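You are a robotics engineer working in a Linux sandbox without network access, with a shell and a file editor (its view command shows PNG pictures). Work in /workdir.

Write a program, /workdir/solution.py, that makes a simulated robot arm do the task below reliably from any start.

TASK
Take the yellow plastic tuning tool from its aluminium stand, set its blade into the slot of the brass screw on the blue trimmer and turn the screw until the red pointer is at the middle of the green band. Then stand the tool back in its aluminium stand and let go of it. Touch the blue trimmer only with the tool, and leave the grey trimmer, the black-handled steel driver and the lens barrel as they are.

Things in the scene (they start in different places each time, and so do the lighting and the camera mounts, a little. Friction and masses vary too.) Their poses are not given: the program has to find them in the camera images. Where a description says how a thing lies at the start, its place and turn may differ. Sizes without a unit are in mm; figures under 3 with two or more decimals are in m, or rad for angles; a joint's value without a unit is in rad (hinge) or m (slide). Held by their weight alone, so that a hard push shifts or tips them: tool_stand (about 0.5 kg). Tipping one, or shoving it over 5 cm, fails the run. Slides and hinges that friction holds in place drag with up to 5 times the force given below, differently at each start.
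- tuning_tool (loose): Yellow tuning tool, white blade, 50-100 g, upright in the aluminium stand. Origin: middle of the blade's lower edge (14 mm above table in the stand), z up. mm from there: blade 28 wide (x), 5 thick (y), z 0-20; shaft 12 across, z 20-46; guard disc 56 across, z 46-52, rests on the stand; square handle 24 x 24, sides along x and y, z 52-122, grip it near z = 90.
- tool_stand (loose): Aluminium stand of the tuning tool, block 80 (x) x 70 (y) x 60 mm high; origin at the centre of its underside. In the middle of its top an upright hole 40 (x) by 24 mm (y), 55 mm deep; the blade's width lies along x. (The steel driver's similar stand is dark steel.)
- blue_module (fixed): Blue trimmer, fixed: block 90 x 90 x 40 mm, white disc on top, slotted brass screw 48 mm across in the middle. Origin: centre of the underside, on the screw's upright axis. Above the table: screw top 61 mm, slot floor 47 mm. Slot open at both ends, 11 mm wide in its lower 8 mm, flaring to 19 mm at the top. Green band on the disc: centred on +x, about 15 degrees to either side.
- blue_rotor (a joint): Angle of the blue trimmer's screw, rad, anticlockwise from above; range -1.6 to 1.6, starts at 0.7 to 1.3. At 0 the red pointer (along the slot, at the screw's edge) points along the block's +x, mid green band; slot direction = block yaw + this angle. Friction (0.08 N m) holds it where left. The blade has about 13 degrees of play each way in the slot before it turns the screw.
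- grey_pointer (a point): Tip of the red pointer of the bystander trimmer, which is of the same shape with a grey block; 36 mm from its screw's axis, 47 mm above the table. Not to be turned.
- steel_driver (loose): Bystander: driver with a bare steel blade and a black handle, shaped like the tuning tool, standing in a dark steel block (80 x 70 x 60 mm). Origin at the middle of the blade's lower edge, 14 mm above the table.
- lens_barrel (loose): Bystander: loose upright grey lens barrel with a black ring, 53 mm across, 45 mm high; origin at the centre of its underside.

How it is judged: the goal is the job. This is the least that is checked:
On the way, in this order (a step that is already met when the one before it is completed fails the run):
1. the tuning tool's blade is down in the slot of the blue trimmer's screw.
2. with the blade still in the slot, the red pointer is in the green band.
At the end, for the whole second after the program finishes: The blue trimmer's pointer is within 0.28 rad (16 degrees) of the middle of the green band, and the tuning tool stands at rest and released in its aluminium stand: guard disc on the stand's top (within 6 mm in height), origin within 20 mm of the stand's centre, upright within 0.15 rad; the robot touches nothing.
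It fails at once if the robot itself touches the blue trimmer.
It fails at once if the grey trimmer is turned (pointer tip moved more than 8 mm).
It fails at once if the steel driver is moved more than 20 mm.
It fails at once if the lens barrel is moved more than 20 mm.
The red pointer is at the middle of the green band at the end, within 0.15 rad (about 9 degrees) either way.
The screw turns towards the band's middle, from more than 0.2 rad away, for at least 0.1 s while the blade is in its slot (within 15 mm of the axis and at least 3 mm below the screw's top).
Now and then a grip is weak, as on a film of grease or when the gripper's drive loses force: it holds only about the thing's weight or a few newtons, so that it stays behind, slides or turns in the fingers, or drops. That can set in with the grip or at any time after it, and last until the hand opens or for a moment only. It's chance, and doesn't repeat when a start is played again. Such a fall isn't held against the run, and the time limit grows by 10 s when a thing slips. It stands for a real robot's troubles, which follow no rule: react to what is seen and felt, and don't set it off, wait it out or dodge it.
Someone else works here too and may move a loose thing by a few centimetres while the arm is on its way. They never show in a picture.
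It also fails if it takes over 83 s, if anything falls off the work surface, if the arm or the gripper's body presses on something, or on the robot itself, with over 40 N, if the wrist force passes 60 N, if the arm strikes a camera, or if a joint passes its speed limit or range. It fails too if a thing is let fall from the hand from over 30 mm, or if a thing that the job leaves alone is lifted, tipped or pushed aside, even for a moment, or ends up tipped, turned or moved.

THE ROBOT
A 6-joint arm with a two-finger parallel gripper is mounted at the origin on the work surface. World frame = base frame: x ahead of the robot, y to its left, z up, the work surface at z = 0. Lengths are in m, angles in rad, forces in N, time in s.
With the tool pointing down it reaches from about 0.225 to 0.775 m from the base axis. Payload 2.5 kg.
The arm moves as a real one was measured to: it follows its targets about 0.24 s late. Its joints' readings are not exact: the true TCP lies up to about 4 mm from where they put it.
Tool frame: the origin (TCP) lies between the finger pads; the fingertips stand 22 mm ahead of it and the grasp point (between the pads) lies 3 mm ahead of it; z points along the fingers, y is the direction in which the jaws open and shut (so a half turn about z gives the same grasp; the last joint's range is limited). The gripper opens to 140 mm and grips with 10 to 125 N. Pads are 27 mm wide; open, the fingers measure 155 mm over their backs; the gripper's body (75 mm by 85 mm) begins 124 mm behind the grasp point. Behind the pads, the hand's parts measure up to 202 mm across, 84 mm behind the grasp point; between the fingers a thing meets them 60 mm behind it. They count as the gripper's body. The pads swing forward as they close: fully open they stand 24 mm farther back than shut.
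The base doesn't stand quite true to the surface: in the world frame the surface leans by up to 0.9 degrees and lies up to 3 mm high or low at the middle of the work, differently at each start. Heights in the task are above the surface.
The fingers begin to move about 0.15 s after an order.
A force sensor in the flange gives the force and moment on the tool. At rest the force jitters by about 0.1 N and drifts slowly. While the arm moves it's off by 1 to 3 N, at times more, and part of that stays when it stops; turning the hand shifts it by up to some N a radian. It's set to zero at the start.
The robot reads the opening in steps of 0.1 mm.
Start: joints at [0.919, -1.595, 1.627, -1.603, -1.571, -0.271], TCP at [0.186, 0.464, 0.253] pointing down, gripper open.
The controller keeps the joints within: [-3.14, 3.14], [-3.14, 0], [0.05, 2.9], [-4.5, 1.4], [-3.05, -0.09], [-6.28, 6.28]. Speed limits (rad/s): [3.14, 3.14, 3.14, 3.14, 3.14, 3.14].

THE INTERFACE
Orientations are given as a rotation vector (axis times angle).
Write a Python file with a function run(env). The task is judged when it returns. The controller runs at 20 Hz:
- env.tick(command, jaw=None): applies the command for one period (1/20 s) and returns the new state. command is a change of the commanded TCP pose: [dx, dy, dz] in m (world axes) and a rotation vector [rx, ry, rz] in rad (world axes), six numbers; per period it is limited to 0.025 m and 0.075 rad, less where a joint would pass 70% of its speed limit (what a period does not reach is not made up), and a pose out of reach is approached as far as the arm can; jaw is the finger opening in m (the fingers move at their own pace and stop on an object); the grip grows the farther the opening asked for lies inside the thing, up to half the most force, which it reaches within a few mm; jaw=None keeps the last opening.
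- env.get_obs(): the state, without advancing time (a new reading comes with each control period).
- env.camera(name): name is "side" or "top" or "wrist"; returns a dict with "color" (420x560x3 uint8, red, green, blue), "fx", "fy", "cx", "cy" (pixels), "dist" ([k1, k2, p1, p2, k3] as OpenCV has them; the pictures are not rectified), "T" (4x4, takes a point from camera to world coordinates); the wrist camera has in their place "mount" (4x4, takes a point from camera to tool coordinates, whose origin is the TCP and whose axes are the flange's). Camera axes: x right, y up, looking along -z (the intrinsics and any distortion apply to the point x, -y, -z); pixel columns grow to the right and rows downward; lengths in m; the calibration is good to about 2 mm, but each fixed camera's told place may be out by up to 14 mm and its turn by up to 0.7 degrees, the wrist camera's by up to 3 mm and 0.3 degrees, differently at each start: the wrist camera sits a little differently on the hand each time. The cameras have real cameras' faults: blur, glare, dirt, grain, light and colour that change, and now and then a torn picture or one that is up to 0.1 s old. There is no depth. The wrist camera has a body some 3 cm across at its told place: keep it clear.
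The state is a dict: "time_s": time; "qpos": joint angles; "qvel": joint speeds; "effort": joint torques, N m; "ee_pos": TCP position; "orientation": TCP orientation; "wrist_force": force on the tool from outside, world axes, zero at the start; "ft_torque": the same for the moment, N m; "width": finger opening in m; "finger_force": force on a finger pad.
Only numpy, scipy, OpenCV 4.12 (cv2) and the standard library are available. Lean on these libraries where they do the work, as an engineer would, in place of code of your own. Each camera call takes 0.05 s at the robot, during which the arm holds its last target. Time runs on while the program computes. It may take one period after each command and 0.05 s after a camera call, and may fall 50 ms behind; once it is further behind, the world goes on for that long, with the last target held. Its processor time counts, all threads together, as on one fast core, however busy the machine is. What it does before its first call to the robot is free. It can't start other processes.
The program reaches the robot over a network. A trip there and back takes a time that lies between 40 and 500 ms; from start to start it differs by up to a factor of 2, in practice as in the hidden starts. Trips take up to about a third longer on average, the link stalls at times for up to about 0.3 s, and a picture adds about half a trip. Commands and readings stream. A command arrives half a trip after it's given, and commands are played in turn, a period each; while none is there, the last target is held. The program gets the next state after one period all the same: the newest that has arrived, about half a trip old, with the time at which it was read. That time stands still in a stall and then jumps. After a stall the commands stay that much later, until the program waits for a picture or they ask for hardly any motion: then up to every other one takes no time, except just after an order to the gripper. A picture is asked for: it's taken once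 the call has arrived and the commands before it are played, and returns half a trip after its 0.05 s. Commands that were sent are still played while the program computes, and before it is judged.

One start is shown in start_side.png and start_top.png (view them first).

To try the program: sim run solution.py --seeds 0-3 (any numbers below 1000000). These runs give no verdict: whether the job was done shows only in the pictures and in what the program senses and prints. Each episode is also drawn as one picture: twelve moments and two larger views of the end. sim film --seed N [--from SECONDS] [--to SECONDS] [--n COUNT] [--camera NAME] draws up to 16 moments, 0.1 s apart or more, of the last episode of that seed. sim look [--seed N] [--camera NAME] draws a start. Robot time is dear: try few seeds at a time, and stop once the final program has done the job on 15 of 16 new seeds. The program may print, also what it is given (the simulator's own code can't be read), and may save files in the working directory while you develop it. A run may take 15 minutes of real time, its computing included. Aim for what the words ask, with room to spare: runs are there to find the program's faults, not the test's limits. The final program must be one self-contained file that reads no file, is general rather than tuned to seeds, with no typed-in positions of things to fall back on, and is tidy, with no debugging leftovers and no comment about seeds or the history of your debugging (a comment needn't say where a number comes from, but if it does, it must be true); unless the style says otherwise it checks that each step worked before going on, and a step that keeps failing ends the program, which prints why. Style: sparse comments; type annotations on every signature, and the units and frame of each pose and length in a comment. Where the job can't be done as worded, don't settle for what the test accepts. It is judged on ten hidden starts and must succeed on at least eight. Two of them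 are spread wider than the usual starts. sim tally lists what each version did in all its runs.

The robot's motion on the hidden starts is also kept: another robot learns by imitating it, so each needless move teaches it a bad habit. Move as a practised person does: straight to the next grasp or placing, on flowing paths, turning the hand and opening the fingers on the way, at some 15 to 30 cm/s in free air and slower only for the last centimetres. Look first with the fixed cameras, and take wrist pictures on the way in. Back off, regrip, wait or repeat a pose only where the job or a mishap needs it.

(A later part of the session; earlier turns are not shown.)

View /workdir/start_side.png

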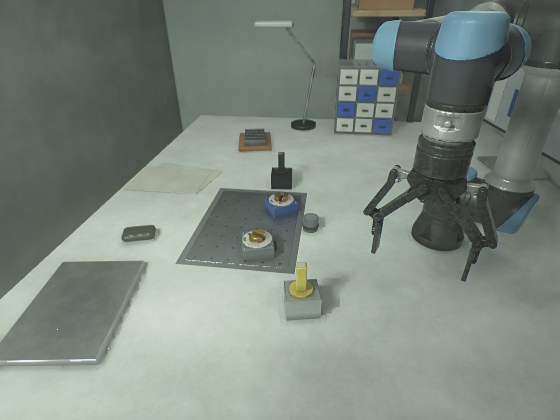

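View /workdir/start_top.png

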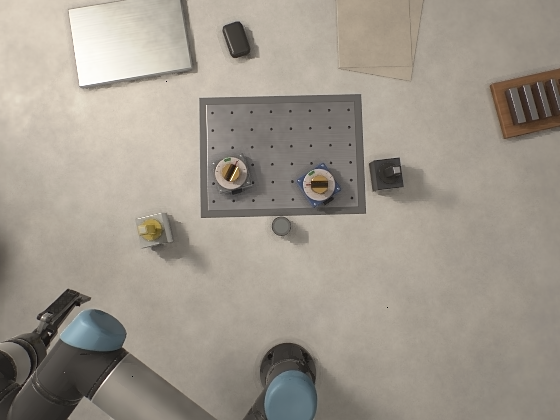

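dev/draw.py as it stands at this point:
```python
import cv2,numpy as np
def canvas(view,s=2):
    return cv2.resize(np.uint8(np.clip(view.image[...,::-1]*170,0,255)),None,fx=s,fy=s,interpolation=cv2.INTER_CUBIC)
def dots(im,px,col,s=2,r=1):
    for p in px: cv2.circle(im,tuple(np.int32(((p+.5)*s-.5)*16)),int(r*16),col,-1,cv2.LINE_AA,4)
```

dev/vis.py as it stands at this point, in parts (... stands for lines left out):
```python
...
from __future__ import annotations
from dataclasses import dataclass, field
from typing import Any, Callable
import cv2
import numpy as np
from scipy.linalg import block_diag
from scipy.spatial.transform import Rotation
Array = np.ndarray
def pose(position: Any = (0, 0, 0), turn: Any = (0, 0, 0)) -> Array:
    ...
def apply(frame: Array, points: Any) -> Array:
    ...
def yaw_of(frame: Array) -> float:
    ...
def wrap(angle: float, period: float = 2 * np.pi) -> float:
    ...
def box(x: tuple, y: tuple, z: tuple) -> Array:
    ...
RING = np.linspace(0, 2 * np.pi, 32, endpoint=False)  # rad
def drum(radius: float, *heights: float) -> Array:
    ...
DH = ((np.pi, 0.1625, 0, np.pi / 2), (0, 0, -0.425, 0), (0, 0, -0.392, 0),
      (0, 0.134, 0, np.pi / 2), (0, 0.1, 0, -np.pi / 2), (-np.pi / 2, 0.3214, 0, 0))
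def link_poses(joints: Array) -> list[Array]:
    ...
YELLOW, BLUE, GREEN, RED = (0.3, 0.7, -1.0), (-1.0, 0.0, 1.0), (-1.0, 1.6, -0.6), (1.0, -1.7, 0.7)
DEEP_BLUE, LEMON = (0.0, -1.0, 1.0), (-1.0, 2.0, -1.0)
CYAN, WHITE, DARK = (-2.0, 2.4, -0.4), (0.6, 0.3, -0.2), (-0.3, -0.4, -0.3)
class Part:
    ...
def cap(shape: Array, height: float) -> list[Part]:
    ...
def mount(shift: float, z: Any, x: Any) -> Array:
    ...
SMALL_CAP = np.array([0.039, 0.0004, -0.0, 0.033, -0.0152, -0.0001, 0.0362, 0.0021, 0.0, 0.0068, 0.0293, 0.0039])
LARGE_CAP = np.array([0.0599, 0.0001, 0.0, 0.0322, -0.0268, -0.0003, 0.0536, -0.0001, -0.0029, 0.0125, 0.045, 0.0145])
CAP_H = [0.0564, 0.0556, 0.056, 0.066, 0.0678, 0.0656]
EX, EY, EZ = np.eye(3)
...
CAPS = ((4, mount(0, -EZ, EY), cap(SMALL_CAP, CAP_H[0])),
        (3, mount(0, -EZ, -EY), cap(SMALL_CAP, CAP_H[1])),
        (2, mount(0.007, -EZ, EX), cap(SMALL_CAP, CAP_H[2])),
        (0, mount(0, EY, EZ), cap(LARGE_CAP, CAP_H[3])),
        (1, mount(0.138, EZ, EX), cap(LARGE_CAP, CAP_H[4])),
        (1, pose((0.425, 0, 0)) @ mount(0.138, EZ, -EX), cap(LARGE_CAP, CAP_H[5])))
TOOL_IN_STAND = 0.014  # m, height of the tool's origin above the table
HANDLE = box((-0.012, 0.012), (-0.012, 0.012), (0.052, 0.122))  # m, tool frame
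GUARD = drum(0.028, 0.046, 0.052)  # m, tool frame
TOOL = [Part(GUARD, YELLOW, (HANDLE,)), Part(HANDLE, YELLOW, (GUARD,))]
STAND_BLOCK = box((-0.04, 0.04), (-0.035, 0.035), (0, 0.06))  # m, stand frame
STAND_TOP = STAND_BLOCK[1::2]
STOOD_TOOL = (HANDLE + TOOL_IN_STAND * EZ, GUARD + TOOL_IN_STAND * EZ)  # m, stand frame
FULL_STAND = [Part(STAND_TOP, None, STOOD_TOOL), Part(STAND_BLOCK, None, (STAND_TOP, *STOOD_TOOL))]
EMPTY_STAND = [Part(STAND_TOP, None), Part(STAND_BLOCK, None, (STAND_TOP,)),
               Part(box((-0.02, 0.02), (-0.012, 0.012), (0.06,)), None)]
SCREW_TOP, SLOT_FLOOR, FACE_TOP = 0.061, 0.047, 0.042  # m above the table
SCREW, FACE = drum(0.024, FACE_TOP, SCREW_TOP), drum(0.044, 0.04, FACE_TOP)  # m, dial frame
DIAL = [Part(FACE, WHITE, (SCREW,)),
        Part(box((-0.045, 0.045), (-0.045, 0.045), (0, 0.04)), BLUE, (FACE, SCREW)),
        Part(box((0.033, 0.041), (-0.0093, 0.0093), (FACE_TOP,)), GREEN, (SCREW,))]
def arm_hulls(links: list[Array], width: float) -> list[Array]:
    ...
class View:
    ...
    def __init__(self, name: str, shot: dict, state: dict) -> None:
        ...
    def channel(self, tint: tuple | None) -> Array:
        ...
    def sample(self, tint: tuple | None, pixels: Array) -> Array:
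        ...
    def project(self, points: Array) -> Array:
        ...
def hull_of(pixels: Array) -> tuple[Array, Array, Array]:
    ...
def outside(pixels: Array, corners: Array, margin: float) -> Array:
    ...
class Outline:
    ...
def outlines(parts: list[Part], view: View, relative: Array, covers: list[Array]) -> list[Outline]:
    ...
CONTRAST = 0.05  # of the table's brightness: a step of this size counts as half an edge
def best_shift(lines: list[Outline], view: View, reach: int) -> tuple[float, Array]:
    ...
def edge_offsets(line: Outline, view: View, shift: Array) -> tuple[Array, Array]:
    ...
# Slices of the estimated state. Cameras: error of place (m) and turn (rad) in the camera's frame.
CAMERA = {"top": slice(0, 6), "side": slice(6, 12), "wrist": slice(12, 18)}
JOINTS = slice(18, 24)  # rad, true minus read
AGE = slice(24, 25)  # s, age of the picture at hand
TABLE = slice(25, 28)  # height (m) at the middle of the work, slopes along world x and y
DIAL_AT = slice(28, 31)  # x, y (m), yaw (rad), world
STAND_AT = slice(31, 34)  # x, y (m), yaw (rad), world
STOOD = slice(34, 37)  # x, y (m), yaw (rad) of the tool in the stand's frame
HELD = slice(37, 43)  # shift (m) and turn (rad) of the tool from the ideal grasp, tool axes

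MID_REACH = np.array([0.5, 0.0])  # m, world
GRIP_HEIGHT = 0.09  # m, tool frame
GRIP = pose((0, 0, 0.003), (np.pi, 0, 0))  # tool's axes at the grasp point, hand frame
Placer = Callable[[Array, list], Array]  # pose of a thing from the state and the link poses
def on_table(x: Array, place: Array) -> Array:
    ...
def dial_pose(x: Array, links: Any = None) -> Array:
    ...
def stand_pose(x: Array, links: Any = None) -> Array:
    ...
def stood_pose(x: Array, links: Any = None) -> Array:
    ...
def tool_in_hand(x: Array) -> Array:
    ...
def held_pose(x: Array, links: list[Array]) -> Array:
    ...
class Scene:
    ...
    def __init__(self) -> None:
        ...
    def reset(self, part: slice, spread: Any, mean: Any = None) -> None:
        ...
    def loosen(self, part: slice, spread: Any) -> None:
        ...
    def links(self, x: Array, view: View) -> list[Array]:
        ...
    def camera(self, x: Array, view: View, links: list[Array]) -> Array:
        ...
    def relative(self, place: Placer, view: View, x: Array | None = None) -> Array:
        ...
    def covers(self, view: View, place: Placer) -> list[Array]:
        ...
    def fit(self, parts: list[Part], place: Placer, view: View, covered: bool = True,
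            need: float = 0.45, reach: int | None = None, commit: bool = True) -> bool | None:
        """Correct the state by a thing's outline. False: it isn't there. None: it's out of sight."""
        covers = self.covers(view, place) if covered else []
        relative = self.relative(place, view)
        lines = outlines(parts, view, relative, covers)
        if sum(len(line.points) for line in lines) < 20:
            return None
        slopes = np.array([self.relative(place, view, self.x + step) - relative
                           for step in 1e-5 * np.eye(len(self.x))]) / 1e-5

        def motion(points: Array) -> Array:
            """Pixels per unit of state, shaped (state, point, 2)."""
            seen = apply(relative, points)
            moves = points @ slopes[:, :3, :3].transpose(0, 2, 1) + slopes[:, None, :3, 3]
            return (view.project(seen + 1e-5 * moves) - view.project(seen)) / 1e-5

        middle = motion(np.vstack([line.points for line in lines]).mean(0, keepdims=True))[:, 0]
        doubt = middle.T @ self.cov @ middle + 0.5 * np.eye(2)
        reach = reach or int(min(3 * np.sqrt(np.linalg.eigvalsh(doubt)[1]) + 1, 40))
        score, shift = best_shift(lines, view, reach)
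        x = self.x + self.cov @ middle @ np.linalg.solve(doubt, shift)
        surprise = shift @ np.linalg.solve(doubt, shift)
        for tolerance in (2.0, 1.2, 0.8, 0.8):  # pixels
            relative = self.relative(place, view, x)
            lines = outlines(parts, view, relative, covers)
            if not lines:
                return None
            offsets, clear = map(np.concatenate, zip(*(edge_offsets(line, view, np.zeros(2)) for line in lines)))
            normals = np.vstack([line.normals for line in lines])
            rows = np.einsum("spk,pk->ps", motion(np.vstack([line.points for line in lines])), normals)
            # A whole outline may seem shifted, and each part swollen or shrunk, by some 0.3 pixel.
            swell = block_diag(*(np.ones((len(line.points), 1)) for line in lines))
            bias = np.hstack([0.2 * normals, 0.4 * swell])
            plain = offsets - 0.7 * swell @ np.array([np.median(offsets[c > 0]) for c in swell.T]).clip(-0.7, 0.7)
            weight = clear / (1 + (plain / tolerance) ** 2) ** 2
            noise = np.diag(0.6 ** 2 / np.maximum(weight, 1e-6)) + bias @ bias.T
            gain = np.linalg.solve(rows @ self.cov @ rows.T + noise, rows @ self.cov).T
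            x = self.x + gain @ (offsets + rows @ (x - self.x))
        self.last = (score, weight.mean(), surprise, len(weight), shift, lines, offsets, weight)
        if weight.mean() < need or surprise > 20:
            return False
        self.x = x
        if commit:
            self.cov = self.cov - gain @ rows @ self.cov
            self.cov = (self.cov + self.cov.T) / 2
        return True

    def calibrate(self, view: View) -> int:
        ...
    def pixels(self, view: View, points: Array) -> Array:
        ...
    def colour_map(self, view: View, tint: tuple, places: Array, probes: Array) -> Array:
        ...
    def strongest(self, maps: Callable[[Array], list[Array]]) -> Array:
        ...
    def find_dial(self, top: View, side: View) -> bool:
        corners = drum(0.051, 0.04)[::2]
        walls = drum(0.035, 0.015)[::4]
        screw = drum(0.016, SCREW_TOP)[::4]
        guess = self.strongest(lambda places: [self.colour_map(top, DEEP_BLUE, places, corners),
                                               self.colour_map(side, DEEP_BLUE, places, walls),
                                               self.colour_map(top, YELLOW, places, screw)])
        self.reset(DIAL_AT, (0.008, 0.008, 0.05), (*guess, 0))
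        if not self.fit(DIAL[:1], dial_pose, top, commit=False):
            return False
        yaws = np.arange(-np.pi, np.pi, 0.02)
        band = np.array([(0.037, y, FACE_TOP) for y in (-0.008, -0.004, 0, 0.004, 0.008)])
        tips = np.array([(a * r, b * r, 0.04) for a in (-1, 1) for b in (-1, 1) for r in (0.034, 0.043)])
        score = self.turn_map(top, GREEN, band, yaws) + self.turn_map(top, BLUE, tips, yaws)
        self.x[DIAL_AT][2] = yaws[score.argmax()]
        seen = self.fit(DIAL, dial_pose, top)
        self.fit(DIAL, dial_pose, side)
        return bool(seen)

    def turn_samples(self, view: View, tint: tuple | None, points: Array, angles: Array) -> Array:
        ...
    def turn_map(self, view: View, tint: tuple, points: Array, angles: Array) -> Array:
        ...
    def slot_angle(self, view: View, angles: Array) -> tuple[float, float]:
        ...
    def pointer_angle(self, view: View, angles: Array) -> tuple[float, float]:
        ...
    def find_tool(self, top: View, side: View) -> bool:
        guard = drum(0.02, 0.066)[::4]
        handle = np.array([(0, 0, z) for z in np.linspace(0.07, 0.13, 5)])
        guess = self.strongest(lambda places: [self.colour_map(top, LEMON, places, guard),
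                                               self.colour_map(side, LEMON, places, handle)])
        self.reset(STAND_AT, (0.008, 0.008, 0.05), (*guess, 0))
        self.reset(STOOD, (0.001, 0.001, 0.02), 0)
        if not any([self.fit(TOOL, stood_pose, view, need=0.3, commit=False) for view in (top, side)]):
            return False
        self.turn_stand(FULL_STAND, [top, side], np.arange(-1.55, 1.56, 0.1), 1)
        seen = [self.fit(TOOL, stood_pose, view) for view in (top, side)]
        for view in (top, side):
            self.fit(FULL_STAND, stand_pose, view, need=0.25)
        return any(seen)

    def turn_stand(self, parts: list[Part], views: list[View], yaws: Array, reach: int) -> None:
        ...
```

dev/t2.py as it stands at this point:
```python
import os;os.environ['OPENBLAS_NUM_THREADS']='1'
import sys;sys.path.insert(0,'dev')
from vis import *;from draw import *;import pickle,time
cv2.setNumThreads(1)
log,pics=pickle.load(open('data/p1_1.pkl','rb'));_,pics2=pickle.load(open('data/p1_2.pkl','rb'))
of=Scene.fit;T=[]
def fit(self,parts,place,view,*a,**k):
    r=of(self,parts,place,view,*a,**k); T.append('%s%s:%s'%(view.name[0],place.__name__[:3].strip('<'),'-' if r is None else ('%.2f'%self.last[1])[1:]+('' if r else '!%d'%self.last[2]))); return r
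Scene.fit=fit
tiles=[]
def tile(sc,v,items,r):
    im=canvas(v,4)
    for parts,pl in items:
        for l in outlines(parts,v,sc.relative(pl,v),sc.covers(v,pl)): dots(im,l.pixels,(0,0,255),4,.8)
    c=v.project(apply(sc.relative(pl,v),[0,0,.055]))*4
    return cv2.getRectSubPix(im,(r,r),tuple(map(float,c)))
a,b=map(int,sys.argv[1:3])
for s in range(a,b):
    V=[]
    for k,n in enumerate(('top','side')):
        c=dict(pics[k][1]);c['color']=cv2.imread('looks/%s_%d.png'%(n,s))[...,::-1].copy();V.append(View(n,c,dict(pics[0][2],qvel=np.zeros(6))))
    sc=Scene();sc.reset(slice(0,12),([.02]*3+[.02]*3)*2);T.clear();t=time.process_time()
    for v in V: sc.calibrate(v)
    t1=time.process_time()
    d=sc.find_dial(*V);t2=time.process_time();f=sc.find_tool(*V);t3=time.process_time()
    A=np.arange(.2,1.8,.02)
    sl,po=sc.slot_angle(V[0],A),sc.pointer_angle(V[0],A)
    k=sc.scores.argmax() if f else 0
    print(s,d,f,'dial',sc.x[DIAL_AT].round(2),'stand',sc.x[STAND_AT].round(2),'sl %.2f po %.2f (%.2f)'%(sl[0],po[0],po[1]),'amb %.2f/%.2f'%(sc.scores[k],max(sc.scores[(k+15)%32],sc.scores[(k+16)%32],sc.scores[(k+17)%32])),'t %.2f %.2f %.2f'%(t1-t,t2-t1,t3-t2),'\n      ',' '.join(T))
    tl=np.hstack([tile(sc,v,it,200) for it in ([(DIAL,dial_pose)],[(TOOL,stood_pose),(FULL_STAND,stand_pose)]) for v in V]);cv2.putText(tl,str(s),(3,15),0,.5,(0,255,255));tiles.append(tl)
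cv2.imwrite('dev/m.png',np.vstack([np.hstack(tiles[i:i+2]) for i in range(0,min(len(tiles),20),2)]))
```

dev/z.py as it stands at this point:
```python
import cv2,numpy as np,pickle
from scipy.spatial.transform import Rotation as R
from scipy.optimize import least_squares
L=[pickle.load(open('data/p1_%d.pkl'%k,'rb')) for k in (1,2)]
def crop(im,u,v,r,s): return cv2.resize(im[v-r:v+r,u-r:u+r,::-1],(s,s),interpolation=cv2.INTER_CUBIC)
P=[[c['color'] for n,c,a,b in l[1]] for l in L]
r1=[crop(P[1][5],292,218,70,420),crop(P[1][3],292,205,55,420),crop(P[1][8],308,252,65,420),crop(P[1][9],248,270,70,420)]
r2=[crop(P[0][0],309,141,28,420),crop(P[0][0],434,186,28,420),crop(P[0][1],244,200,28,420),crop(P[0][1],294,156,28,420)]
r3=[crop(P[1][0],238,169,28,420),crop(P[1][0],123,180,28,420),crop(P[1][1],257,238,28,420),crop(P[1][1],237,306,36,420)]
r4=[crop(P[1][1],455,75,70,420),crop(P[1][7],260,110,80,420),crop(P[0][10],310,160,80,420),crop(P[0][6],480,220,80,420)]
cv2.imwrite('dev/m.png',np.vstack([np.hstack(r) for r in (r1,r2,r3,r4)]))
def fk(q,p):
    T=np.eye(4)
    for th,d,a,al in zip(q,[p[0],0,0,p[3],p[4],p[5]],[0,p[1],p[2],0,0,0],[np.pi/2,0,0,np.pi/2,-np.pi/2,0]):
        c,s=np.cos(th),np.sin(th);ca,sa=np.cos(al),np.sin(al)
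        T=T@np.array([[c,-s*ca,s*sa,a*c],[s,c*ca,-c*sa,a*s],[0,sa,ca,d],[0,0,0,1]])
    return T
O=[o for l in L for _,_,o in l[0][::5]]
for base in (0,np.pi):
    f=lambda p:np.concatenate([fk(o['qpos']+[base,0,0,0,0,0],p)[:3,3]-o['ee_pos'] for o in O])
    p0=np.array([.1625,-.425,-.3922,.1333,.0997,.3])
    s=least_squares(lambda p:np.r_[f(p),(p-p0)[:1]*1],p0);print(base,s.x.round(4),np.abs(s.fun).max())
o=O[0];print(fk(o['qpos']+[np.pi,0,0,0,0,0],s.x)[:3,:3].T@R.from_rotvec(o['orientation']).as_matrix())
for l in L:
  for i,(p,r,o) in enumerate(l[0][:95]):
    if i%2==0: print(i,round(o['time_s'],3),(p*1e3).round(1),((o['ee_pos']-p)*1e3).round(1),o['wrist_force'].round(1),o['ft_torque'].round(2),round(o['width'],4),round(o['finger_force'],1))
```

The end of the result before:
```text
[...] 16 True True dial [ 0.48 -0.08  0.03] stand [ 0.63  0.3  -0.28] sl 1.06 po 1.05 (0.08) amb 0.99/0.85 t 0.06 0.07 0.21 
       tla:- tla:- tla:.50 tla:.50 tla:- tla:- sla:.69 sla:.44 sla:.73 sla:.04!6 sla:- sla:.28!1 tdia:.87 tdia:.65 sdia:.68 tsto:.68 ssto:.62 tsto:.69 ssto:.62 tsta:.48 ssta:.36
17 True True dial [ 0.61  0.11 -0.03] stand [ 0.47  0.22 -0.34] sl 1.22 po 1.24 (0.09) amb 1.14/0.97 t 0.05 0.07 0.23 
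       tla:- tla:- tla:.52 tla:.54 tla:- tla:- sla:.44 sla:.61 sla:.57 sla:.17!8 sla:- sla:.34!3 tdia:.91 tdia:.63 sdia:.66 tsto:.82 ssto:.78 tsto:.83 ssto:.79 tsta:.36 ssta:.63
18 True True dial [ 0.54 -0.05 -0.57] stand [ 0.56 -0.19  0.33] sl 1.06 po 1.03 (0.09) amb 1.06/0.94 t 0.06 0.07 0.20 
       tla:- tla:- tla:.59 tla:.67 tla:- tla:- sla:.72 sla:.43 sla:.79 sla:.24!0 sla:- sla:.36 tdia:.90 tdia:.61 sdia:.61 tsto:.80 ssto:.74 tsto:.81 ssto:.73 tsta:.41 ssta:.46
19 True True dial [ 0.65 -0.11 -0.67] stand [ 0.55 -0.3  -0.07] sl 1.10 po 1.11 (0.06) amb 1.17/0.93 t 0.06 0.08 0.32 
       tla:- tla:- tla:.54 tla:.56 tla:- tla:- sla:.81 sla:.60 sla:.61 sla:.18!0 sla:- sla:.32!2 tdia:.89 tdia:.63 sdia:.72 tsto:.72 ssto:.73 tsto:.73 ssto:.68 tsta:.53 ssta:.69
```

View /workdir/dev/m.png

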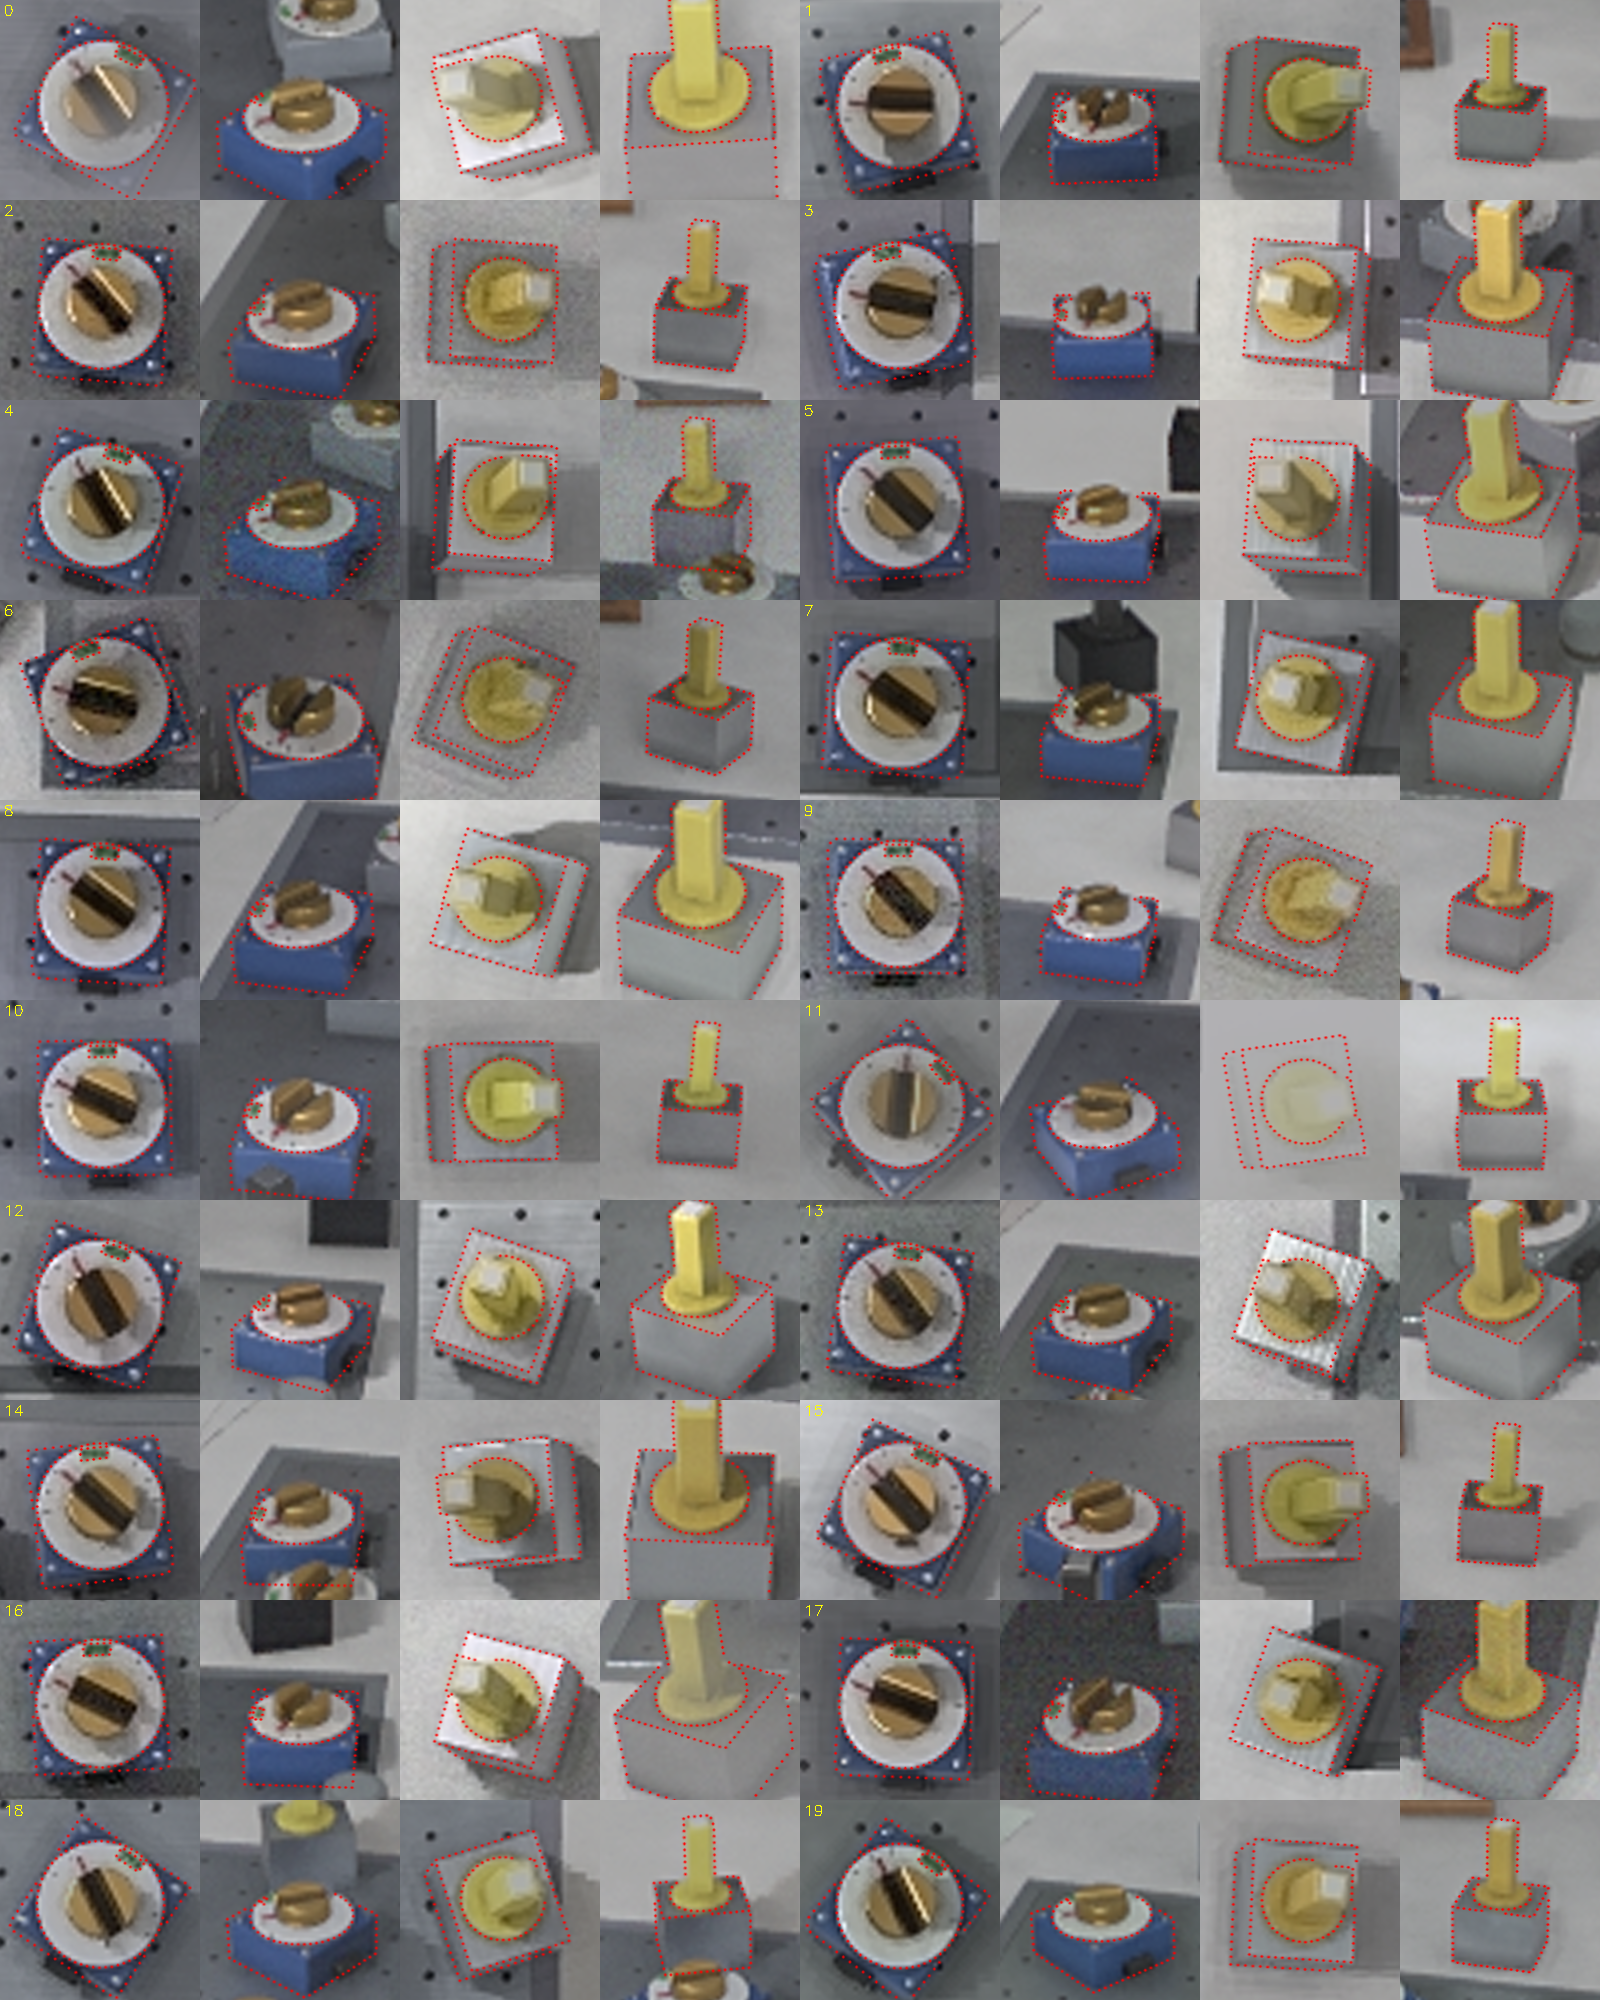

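```bash
cd /workdir; python3 - <<'E'
s=open('dev/vis.py').read()
s=s.replace("self.reset(DIAL_AT, (0.008, 0.008, 0.05)","self.reset(DIAL_AT, (0.05, 0.05, 0.05)").replace("self.reset(STAND_AT, (0.008, 0.008, 0.05)","self.reset(STAND_AT, (0.05, 0.05, 0.05)")
s=s.replace("dial_pose, top, commit=False)","dial_pose, top, reach=10, commit=False)").replace("self.fit(DIAL, dial_pose, top)","self.fit(DIAL, dial_pose, top, reach=2)")
s=s.replace("""        if not any([self.fit(TOOL, stood_pose, view, need=0.3, commit=False) for view in (top, side)]):
            return False
""","""        if not any([self.fit(TOOL, stood_pose, view, need=0.35, reach=10) for view in (top, side)]):
            return False
""").replace("""        seen = [self.fit(TOOL, stood_pose, view) for view in (top, side)]
        for view""","""        self.reset(STAND_YAW, (0.06,))
        for view""").replace("return any(seen)","return True").replace("STOOD = slice","STAND_YAW = slice(33, 34)\nSTOOD = slice")
s=s.replace("self.reset(STAND_AT, (0.05, 0.05, 0.05)","self.reset(STAND_AT, (0.05, 0.05, 0.3)")
open('dev/vis.py','w').write(s)
E
python3 dev/t2.py 20 80 | grep -v tla
cat > dev/t3.py <<'E'
import os;os.environ['OPENBLAS_NUM_THREADS']='1'
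import sys;sys.path.insert(0,'dev')
from vis import *;from draw import *;import pickle,time
np.set_printoptions(suppress=True,linewidth=200)
def rep(t,sc):
    out=''
    for pl in (stood_pose,dial_pose):
        f=lambda x:pl(x)[:3,3]
        J=np.array([(f(sc.x+d)-f(sc.x))/1e-6 for d in np.eye(len(sc.x))*1e-6])
        out+=' %s +-%s yaw %.3f |'%((f(sc.x)*1e3).round(1),(np.sqrt(np.diag(J.T@sc.cov@J))*1e3).round(1),yaw_of(pl(sc.x)))
    print('%-12s'%t,out)
for k in (1,2):
    log,pics=pickle.load(open('data/p1_%d.pkl'%k,'rb'));V=[View(p[0],p[1],p[3]) for p in pics]
    sc=Scene()
    for v in V[:2]: sc.calibrate(v)
    sc.find_dial(*V[:2]);sc.find_tool(*V[:2]);rep('start',sc)
    import copy;s2=copy.deepcopy(sc)
    for i in (6,7,10,11): n=sc.calibrate(V[i]);rep('%s %d'%(V[i].name,n),sc)
    for i in (5,8,9):
        for parts,pl in ((TOOL,stood_pose),(FULL_STAND,stand_pose),(DIAL,dial_pose)):
            r=s2.fit(parts,pl,V[i]);
            if r is not None: rep('w%d %s %.2f'%(i,r,s2.last[1]),s2)
    print(s2.x[12:28].round(4))
E
python3 dev/t3.py
```

```text
20 True True dial [ 0.63 -0.18 -0.03] stand [ 0.55  0.38 -0.16] sl 0.78 po 0.78 (0.06) amb 1.30/0.90 t 0.09 0.11 0.25 
21 True True dial [ 0.64  0.05 -0.83] stand [0.49 0.21 0.37] sl 0.82 po 0.83 (0.07) amb 1.08/0.93 t 0.06 0.07 0.18 
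22 True True dial [ 0.59 -0.04 -0.2 ] stand [ 0.47 -0.42 -0.03] sl 1.02 po 1.04 (0.06) amb 1.31/1.04 t 0.06 0.07 0.17 
23 True True dial [ 0.66  0.09 -0.22] stand [ 0.43 -0.4  -0.35] sl 1.18 po 1.18 (0.09) amb 1.25/0.98 t 0.06 0.07 0.18 
24 True True dial [ 0.5  -0.02 -0.13] stand [0.58 0.24 0.35] sl 1.00 po 0.98 (0.09) amb 1.16/0.86 t 0.06 0.07 0.18 
25 True True dial [ 0.66 -0.04 -0.2 ] stand [ 0.42  0.33 -0.13] sl 0.92 po 0.95 (0.03) amb 1.14/0.78 t 0.06 0.07 0.19 
26 True True dial [ 0.61  0.07 -0.03] stand [ 0.59 -0.28  0.36] sl 0.84 po 0.85 (0.09) amb 1.18/0.97 t 0.06 0.08 0.21 
27 True True dial [ 0.57 -0.07 -0.52] stand [0.47 0.2  0.29] sl 0.68 po 0.72 (0.07) amb 1.07/0.85 t 0.06 0.07 0.18 
28 True True dial [ 0.65  0.02 -0.17] stand [0.63 0.29 0.25] sl 1.32 po 1.32 (0.09) amb 1.22/0.91 t 0.07 0.09 0.21 
29 True True dial [ 0.46  0.14 -0.29] stand [ 0.51 -0.4   0.38] sl 0.86 po 0.84 (0.09) amb 1.22/1.01 t 0.09 0.12 0.28 
30 True True dial [0.67 0.02 0.19] stand [0.45 0.19 0.32] sl 0.90 po 0.92 (0.09) amb 0.99/0.81 t 0.09 0.11 0.28 
31 True True dial [ 0.49 -0.01  0.39] stand [ 0.53 -0.27  0.15] sl 1.12 po 1.12 (0.10) amb 0.99/0.78 t 0.09 0.12 0.28 
32 True True dial [ 0.55 -0.02  0.21] stand [0.51 0.4  0.07] sl 0.88 po 0.90 (0.08) amb 1.36/0.96 t 0.09 0.12 0.29 
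33 True True dial [ 0.66 -0.11 -0.03] stand [ 0.56  0.33 -0.31] sl 1.20 po 1.18 (0.09) amb 1.20/0.93 t 0.09 0.12 0.29 
34 True True dial [0.42 0.14 0.58] stand [0.45 0.33 0.19] sl 0.74 po 0.73 (0.07) amb 1.13/0.91 t 0.09 0.12 0.28 
35 True True dial [ 0.44 -0.18  0.47] stand [0.61 0.32 0.38] sl 0.74 po 0.77 (0.09) amb 1.15/0.97 t 0.06 0.08 0.20 
36 True True dial [ 0.53  0.02 -0.48] stand [0.57 0.39 0.12] sl 0.76 po 0.76 (0.09) amb 1.32/1.00 t 0.06 0.08 0.18 
37 True True dial [ 0.58 -0.21  0.26] stand [ 0.43  0.35 -0.19] sl 0.78 po 0.78 (0.06) amb 0.94/0.67 t 0.09 0.09 0.19 
38 True True dial [ 0.69  0.09 -0.03] stand [0.6  0.35 0.17] sl 0.88 po 0.90 (0.08) amb 1.13/0.90 t 0.06 0.08 0.20 
39 True True dial [0.52 0.01 0.14] stand [ 0.59 -0.33 -0.21] sl 0.94 po 0.94 (0.05) amb 1.17/0.96 t 0.07 0.08 0.19 
40 True True dial [ 0.64 -0.16 -0.37] stand [ 0.41 -0.4   0.11] sl 0.86 po 0.88 (0.07) amb 0.97/0.82 t 0.06 0.08 0.20 
41 True True dial [ 0.58  0.07 -0.  ] stand [ 0.46 -0.24 -0.14] sl 0.80 po 0.80 (0.07) amb 1.12/0.90 t 0.06 0.08 0.18 
42 True True dial [0.64 0.07 0.39] stand [ 0.43 -0.32  0.09] sl 1.10 po 1.10 (0.09) amb 1.10/0.87 t 0.06 0.07 0.18 
43 True True dial [0.55 0.05 0.17] stand [ 0.41  0.3  -0.18] sl 0.90 po 0.92 (0.07) amb 1.16/0.88 t 0.06 0.08 0.18 
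44 True True dial [ 0.55 -0.01  0.53] stand [ 0.46 -0.17  0.36] sl 1.16 po 1.15 (0.08) amb 1.19/0.94 t 0.06 0.07 0.18 
45 True True dial [ 0.58  0.03 -0.18] stand [0.62 0.28 0.18] sl 0.78 po 0.78 (0.05) amb 1.14/0.85 t 0.06 0.07 0.19 
46 True True dial [ 0.62  0.06 -0.17] stand [ 0.35 -0.34  0.23] sl 1.14 po 1.14 (0.08) amb 1.19/0.99 t 0.06 0.07 0.18 
47 True True dial [ 0.48  0.14 -0.43] stand [0.52 0.31 0.04] sl 1.14 po 1.15 (0.07) amb 1.18/0.83 t 0.06 0.08 0.18 
48 True True dial [ 0.6   0.05 -0.27] stand [ 0.46  0.17 -0.03] sl 0.94 po 0.93 (0.08) amb 1.20/0.85 t 0.06 0.08 0.19 
49 True True dial [0.6  0.08 0.2 ] stand [ 0.48  0.42 -0.11] sl 0.82 po 0.86 (0.09) amb 1.46/1.03 t 0.06 0.08 0.19 
50 True True dial [0.55 0.1  0.69] stand [ 0.37  0.26 -0.16] sl 0.98 po 0.98 (0.10) amb 1.25/0.98 t 0.06 0.07 0.23 
51 True True dial [ 0.61 -0.07  0.25] stand [ 0.49 -0.37 -0.29] sl 0.92 po 0.92 (0.09) amb 1.12/0.93 t 0.07 0.11 0.27 
52 True True dial [ 0.51 -0.16 -0.76] stand [ 0.58  0.35 -0.32] sl 0.86 po 0.87 (0.08) amb 1.26/0.92 t 0.09 0.11 0.28 
53 True True dial [ 0.54 -0.06  0.5 ] stand [ 0.4  -0.25  0.07] sl 0.90 po 0.91 (0.08) amb 1.09/0.92 t 0.06 0.07 0.19 
54 True True dial [ 0.48 -0.15  0.22] stand [ 0.37 -0.27 -0.29] sl 0.72 po 0.72 (0.10) amb 1.32/1.04 t 0.06 0.09 0.21 
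55 True True dial [ 0.61 -0.2  -0.21] stand [ 0.53  0.23 -0.38] sl 1.18 po 1.18 (0.08) amb 1.14/0.95 t 0.06 0.08 0.19 
56 True True dial [0.6  0.11 0.27] stand [0.5  0.33 0.29] sl 1.20 po 1.21 (0.09) amb 1.11/0.87 t 0.06 0.08 0.22 
57 True True dial [ 0.62  0.06 -0.48] stand [ 0.57 -0.37  0.33] sl 1.14 po 1.09 (0.05) amb 1.04/0.89 t 0.07 0.08 0.19 
58 True True dial [ 0.61 -0.09 -0.42] stand [0.63 0.36 0.35] sl 0.94 po 0.96 (0.08) amb 1.39/1.00 t 0.06 0.07 0.18 
59 True True dial [ 0.59 -0.14 -0.36] stand [ 0.42 -0.27 -0.33] sl 1.28 po 1.27 (0.05) amb 1.19/1.00 t 0.06 0.08 0.18 
60 True True dial [ 0.5  -0.11  0.74] stand [ 0.56 -0.4   0.05] sl 1.02 po 1.04 (0.07) amb 1.16/0.96 t 0.06 0.07 0.17 
61 True True dial [ 0.6  -0.07  0.49] stand [ 0.44 -0.42  0.06] sl 0.78 po 0.77 (0.07) amb 1.21/0.94 t 0.06 0.07 0.17 
62 True True dial [ 0.5  -0.16  0.02] stand [ 0.57  0.37 -0.24] sl 1.14 po 1.13 (0.08) amb 1.19/0.87 t 0.05 0.07 0.18 
63 True True dial [ 0.61 -0.12 -0.07] stand [ 0.47  0.4  -0.27] sl 1.20 po 1.20 (0.09) amb 1.22/0.83 t 0.06 0.07 0.18 
64 True True dial [ 0.69 -0.15  0.21] stand [ 0.4  -0.27  0.15] sl 0.86 po 0.88 (0.05) amb 1.12/0.95 t 0.06 0.08 0.23 
65 True True dial [ 0.7  -0.09 -0.25] stand [0.49 0.19 0.34] sl 1.22 po 1.21 (0.04) amb 1.11/0.90 t 0.06 0.08 0.19 
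66 True True dial [ 0.67 -0.09 -0.13] stand [ 0.53  0.37 -0.3 ] sl 0.96 po 1.00 (0.07) amb 1.27/0.95 t 0.06 0.08 0.19 
67 True True dial [ 0.48 -0.16 -0.45] stand [0.59 0.31 0.24] sl 1.04 po 1.04 (0.06) amb 1.12/0.90 t 0.06 0.07 0.19 
68 True True dial [ 0.69  0.06 -0.05] stand [0.48 0.28 0.35] sl 0.80 po 0.80 (0.09) amb 1.21/0.94 t 0.06 0.07 0.18 
69 True True dial [ 0.52  0.1  -0.1 ] stand [0.51 0.41 0.37] sl 1.20 po 1.21 (0.07) amb 1.34/0.91 t 0.06 0.08 0.19 
70 True True dial [0.67 0.09 0.01] stand [ 0.59  0.21 -0.26] sl 1.12 po 1.12 (0.08) amb 1.23/1.04 t 0.06 0.07 0.27 
71 True True dial [0.49 0.21 0.07] stand [ 0.54 -0.16 -0.15] sl 1.02 po 1.00 (0.07) amb 1.01/0.94 t 0.09 0.11 0.29 
72 True True dial [ 0.51 -0.07 -0.63] stand [ 0.38 -0.27  0.13] sl 0.80 po 0.82 (0.06) amb 1.20/0.92 t 0.07 0.09 0.19 
73 True True dial [ 0.6  -0.02  0.6 ] stand [ 0.41  0.25 -0.03] sl 0.74 po 0.74 (0.09) amb 1.17/0.83 t 0.07 0.08 0.21 
74 True True dial [ 0.62 -0.01  0.4 ] stand [ 0.65 -0.18  0.1 ] sl 0.88 po 0.87 (0.11) amb 1.05/0.94 t 0.07 0.09 0.21 
75 True True dial [ 0.58 -0.04 -0.04] stand [ 0.46 -0.15 -0.38] sl 0.76 po 0.76 (0.08) amb 1.17/0.99 t 0.07 0.08 0.21 
76 True True dial [0.55 0.03 0.06] stand [ 0.46 -0.42 -0.15] sl 1.02 po 0.99 (0.06) amb 1.16/0.97 t 0.08 0.10 0.19 
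77 True True dial [ 0.68 -0.18 -0.1 ] stand [ 0.6   0.31 -0.29] sl 0.98 po 1.00 (0.10) amb 1.11/0.94 t 0.07 0.09 0.21 
78 True True dial [ 0.66 -0.08  0.69] stand [ 0.58 -0.2   0.17] sl 1.24 po 1.24 (0.09) amb 1.01/0.84 t 0.07 0.08 0.24 
79 True True dial [ 0.56 -0.03 -0.19] stand [ 0.44  0.34 -0.32] sl 1.06 po 1.06 (0.07) amb 1.13/0.87 t 0.10 0.12 0.28 
start         [ 512.1 -424.3   13. ] +-[1.8 2.9 2.4] yaw -0.131 | [649.5 -83.5  -0.8] +-[1.7 2.6 1.8] yaw 0.215 |
top 5         [ 512.8 -422.5   13.2] +-[1.3 1.7 2.4] yaw -0.130 | [650.  -81.9  -0.2] +-[1.1 1.5 1.8] yaw 0.216 |
side 5        [ 512.8 -423.    12.1] +-[1.1 1.5 1.3] yaw -0.130 | [649.9 -82.1  -1.2] +-[0.9 1.5 1.1] yaw 0.217 |
top 3         [ 512.9 -423.2   12.1] +-[1.1 1.5 1.3] yaw -0.130 | [650.  -82.1  -1.2] +-[0.9 1.5 1.1] yaw 0.217 |
side 4        [ 513.  -423.2   12.4] +-[1.1 1.5 1.2] yaw -0.130 | [650.1 -82.2  -1. ] +-[0.8 1.5 1.1] yaw 0.217 |
w5 False 0.06  [ 512.1 -424.3   13. ] +-[1.8 2.9 2.4] yaw -0.131 | [649.5 -83.5  -0.8] +-[1.7 2.6 1.8] yaw 0.215 |
w5 False 0.05  [ 512.1 -424.3   13. ] +-[1.8 2.9 2.4] yaw -0.131 | [649.5 -83.5  -0.8] +-[1.7 2.6 1.8] yaw 0.215 |
w5 False 0.11  [ 512.1 -424.3   13. ] +-[1.8 2.9 2.4] yaw -0.131 | [649.5 -83.5  -0.8] +-[1.7 2.6 1.8] yaw 0.215 |
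w8 False 0.42  [ 512.1 -424.3   13. ] +-[1.8 2.9 2.4] yaw -0.131 | [649.5 -83.5  -0.8] +-[1.7 2.6 1.8] yaw 0.215 |
w9 False 0.40  [ 512.1 -424.3   13. ] +-[1.8 2.9 2.4] yaw -0.131 | [649.5 -83.5  -0.8] +-[1.7 2.6 1.8] yaw 0.215 |
[ 0.      0.      0.      0.      0.      0.      0.0002 -0.0003 -0.0004 -0.0007 -0.0001  0.      0.0003  0.0004 -0.0058  0.003 ]
start         [530.8 416.9  15.1] +-[1.5 2.1 1.9] yaw 0.276 | [555.1 104.5  -0.1] +-[1.2 2.1 1.5] yaw -0.490 |
top 4         [531.8 417.3  15.5] +-[1.3 1.5 1.8] yaw 0.275 | [556.  104.4   0.1] +-[1.  1.6 1.5] yaw -0.491 |
side 5        [532.4 415.9  17.8] +-[1.1 1.4 1.4] yaw 0.275 | [556.5 103.5   2. ] +-[0.8 1.5 1.2] yaw -0.492 |
top 3         [532.4 415.9  17.6] +-[1.  1.3 1.3] yaw 0.275 | [556.6 103.4   1.9] +-[0.8 1.4 1.1] yaw -0.492 |
side 4        [532.3 416.   17.6] +-[1.  1.3 1.2] yaw 0.275 | [556.6 103.6   1.8] +-[0.7 1.4 1.1] yaw -0.491 |
w5 True 0.79  [530.6 415.9  14.4] +-[1.4 1.7 1.7] yaw 0.254 | [554.9 103.8  -0.6] +-[1.2 1.7 1.4] yaw -0.491 |
w5 False 0.45  [530.6 415.9  14.4] +-[1.4 1.7 1.7] yaw 0.254 | [554.9 103.8  -0.6] +-[1.2 1.7 1.4] yaw -0.491 |
w5 True 0.60  [530.4 417.1  15. ] +-[1.3 1.7 1.7] yaw 0.254 | [555.5 104.3  -0.4] +-[1.1 1.7 1.4] yaw -0.494 |
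w8 False 0.32  [530.4 417.1  15. ] +-[1.3 1.7 1.7] yaw 0.254 | [555.5 104.3  -0.4] +-[1.1 1.7 1.4] yaw -0.494 |
w8 False 0.43  [530.4 417.1  15. ] +-[1.3 1.7 1.7] yaw 0.254 | [555.5 104.3  -0.4] +-[1.1 1.7 1.4] yaw -0.494 |
w8 True 0.61  [530.9 416.5  15.8] +-[1.3 1.6 1.6] yaw 0.255 | [555.3 104.6   0.6] +-[1.1 1.6 1.3] yaw -0.497 |
w9 True 0.61  [530.7 416.9  16.4] +-[1.3 1.4 1.5] yaw 0.256 | [554.9 104.8   0.8] +-[1.1 1.4 1.3] yaw -0.497 |
w9 True 0.64  [532.5 416.3  16.3] +-[1.1 1.3 1.5] yaw 0.252 | [556.6 103.8   1. ] +-[0.9 1.3 1.3] yaw -0.496 |
[-0.0004 -0.002   0.0018 -0.0004 -0.0001  0.0048 -0.0003 -0.0011 -0.003  -0.0018 -0.0004  0.0021 -0.0112  0.0012 -0.0097  0.0034]
```

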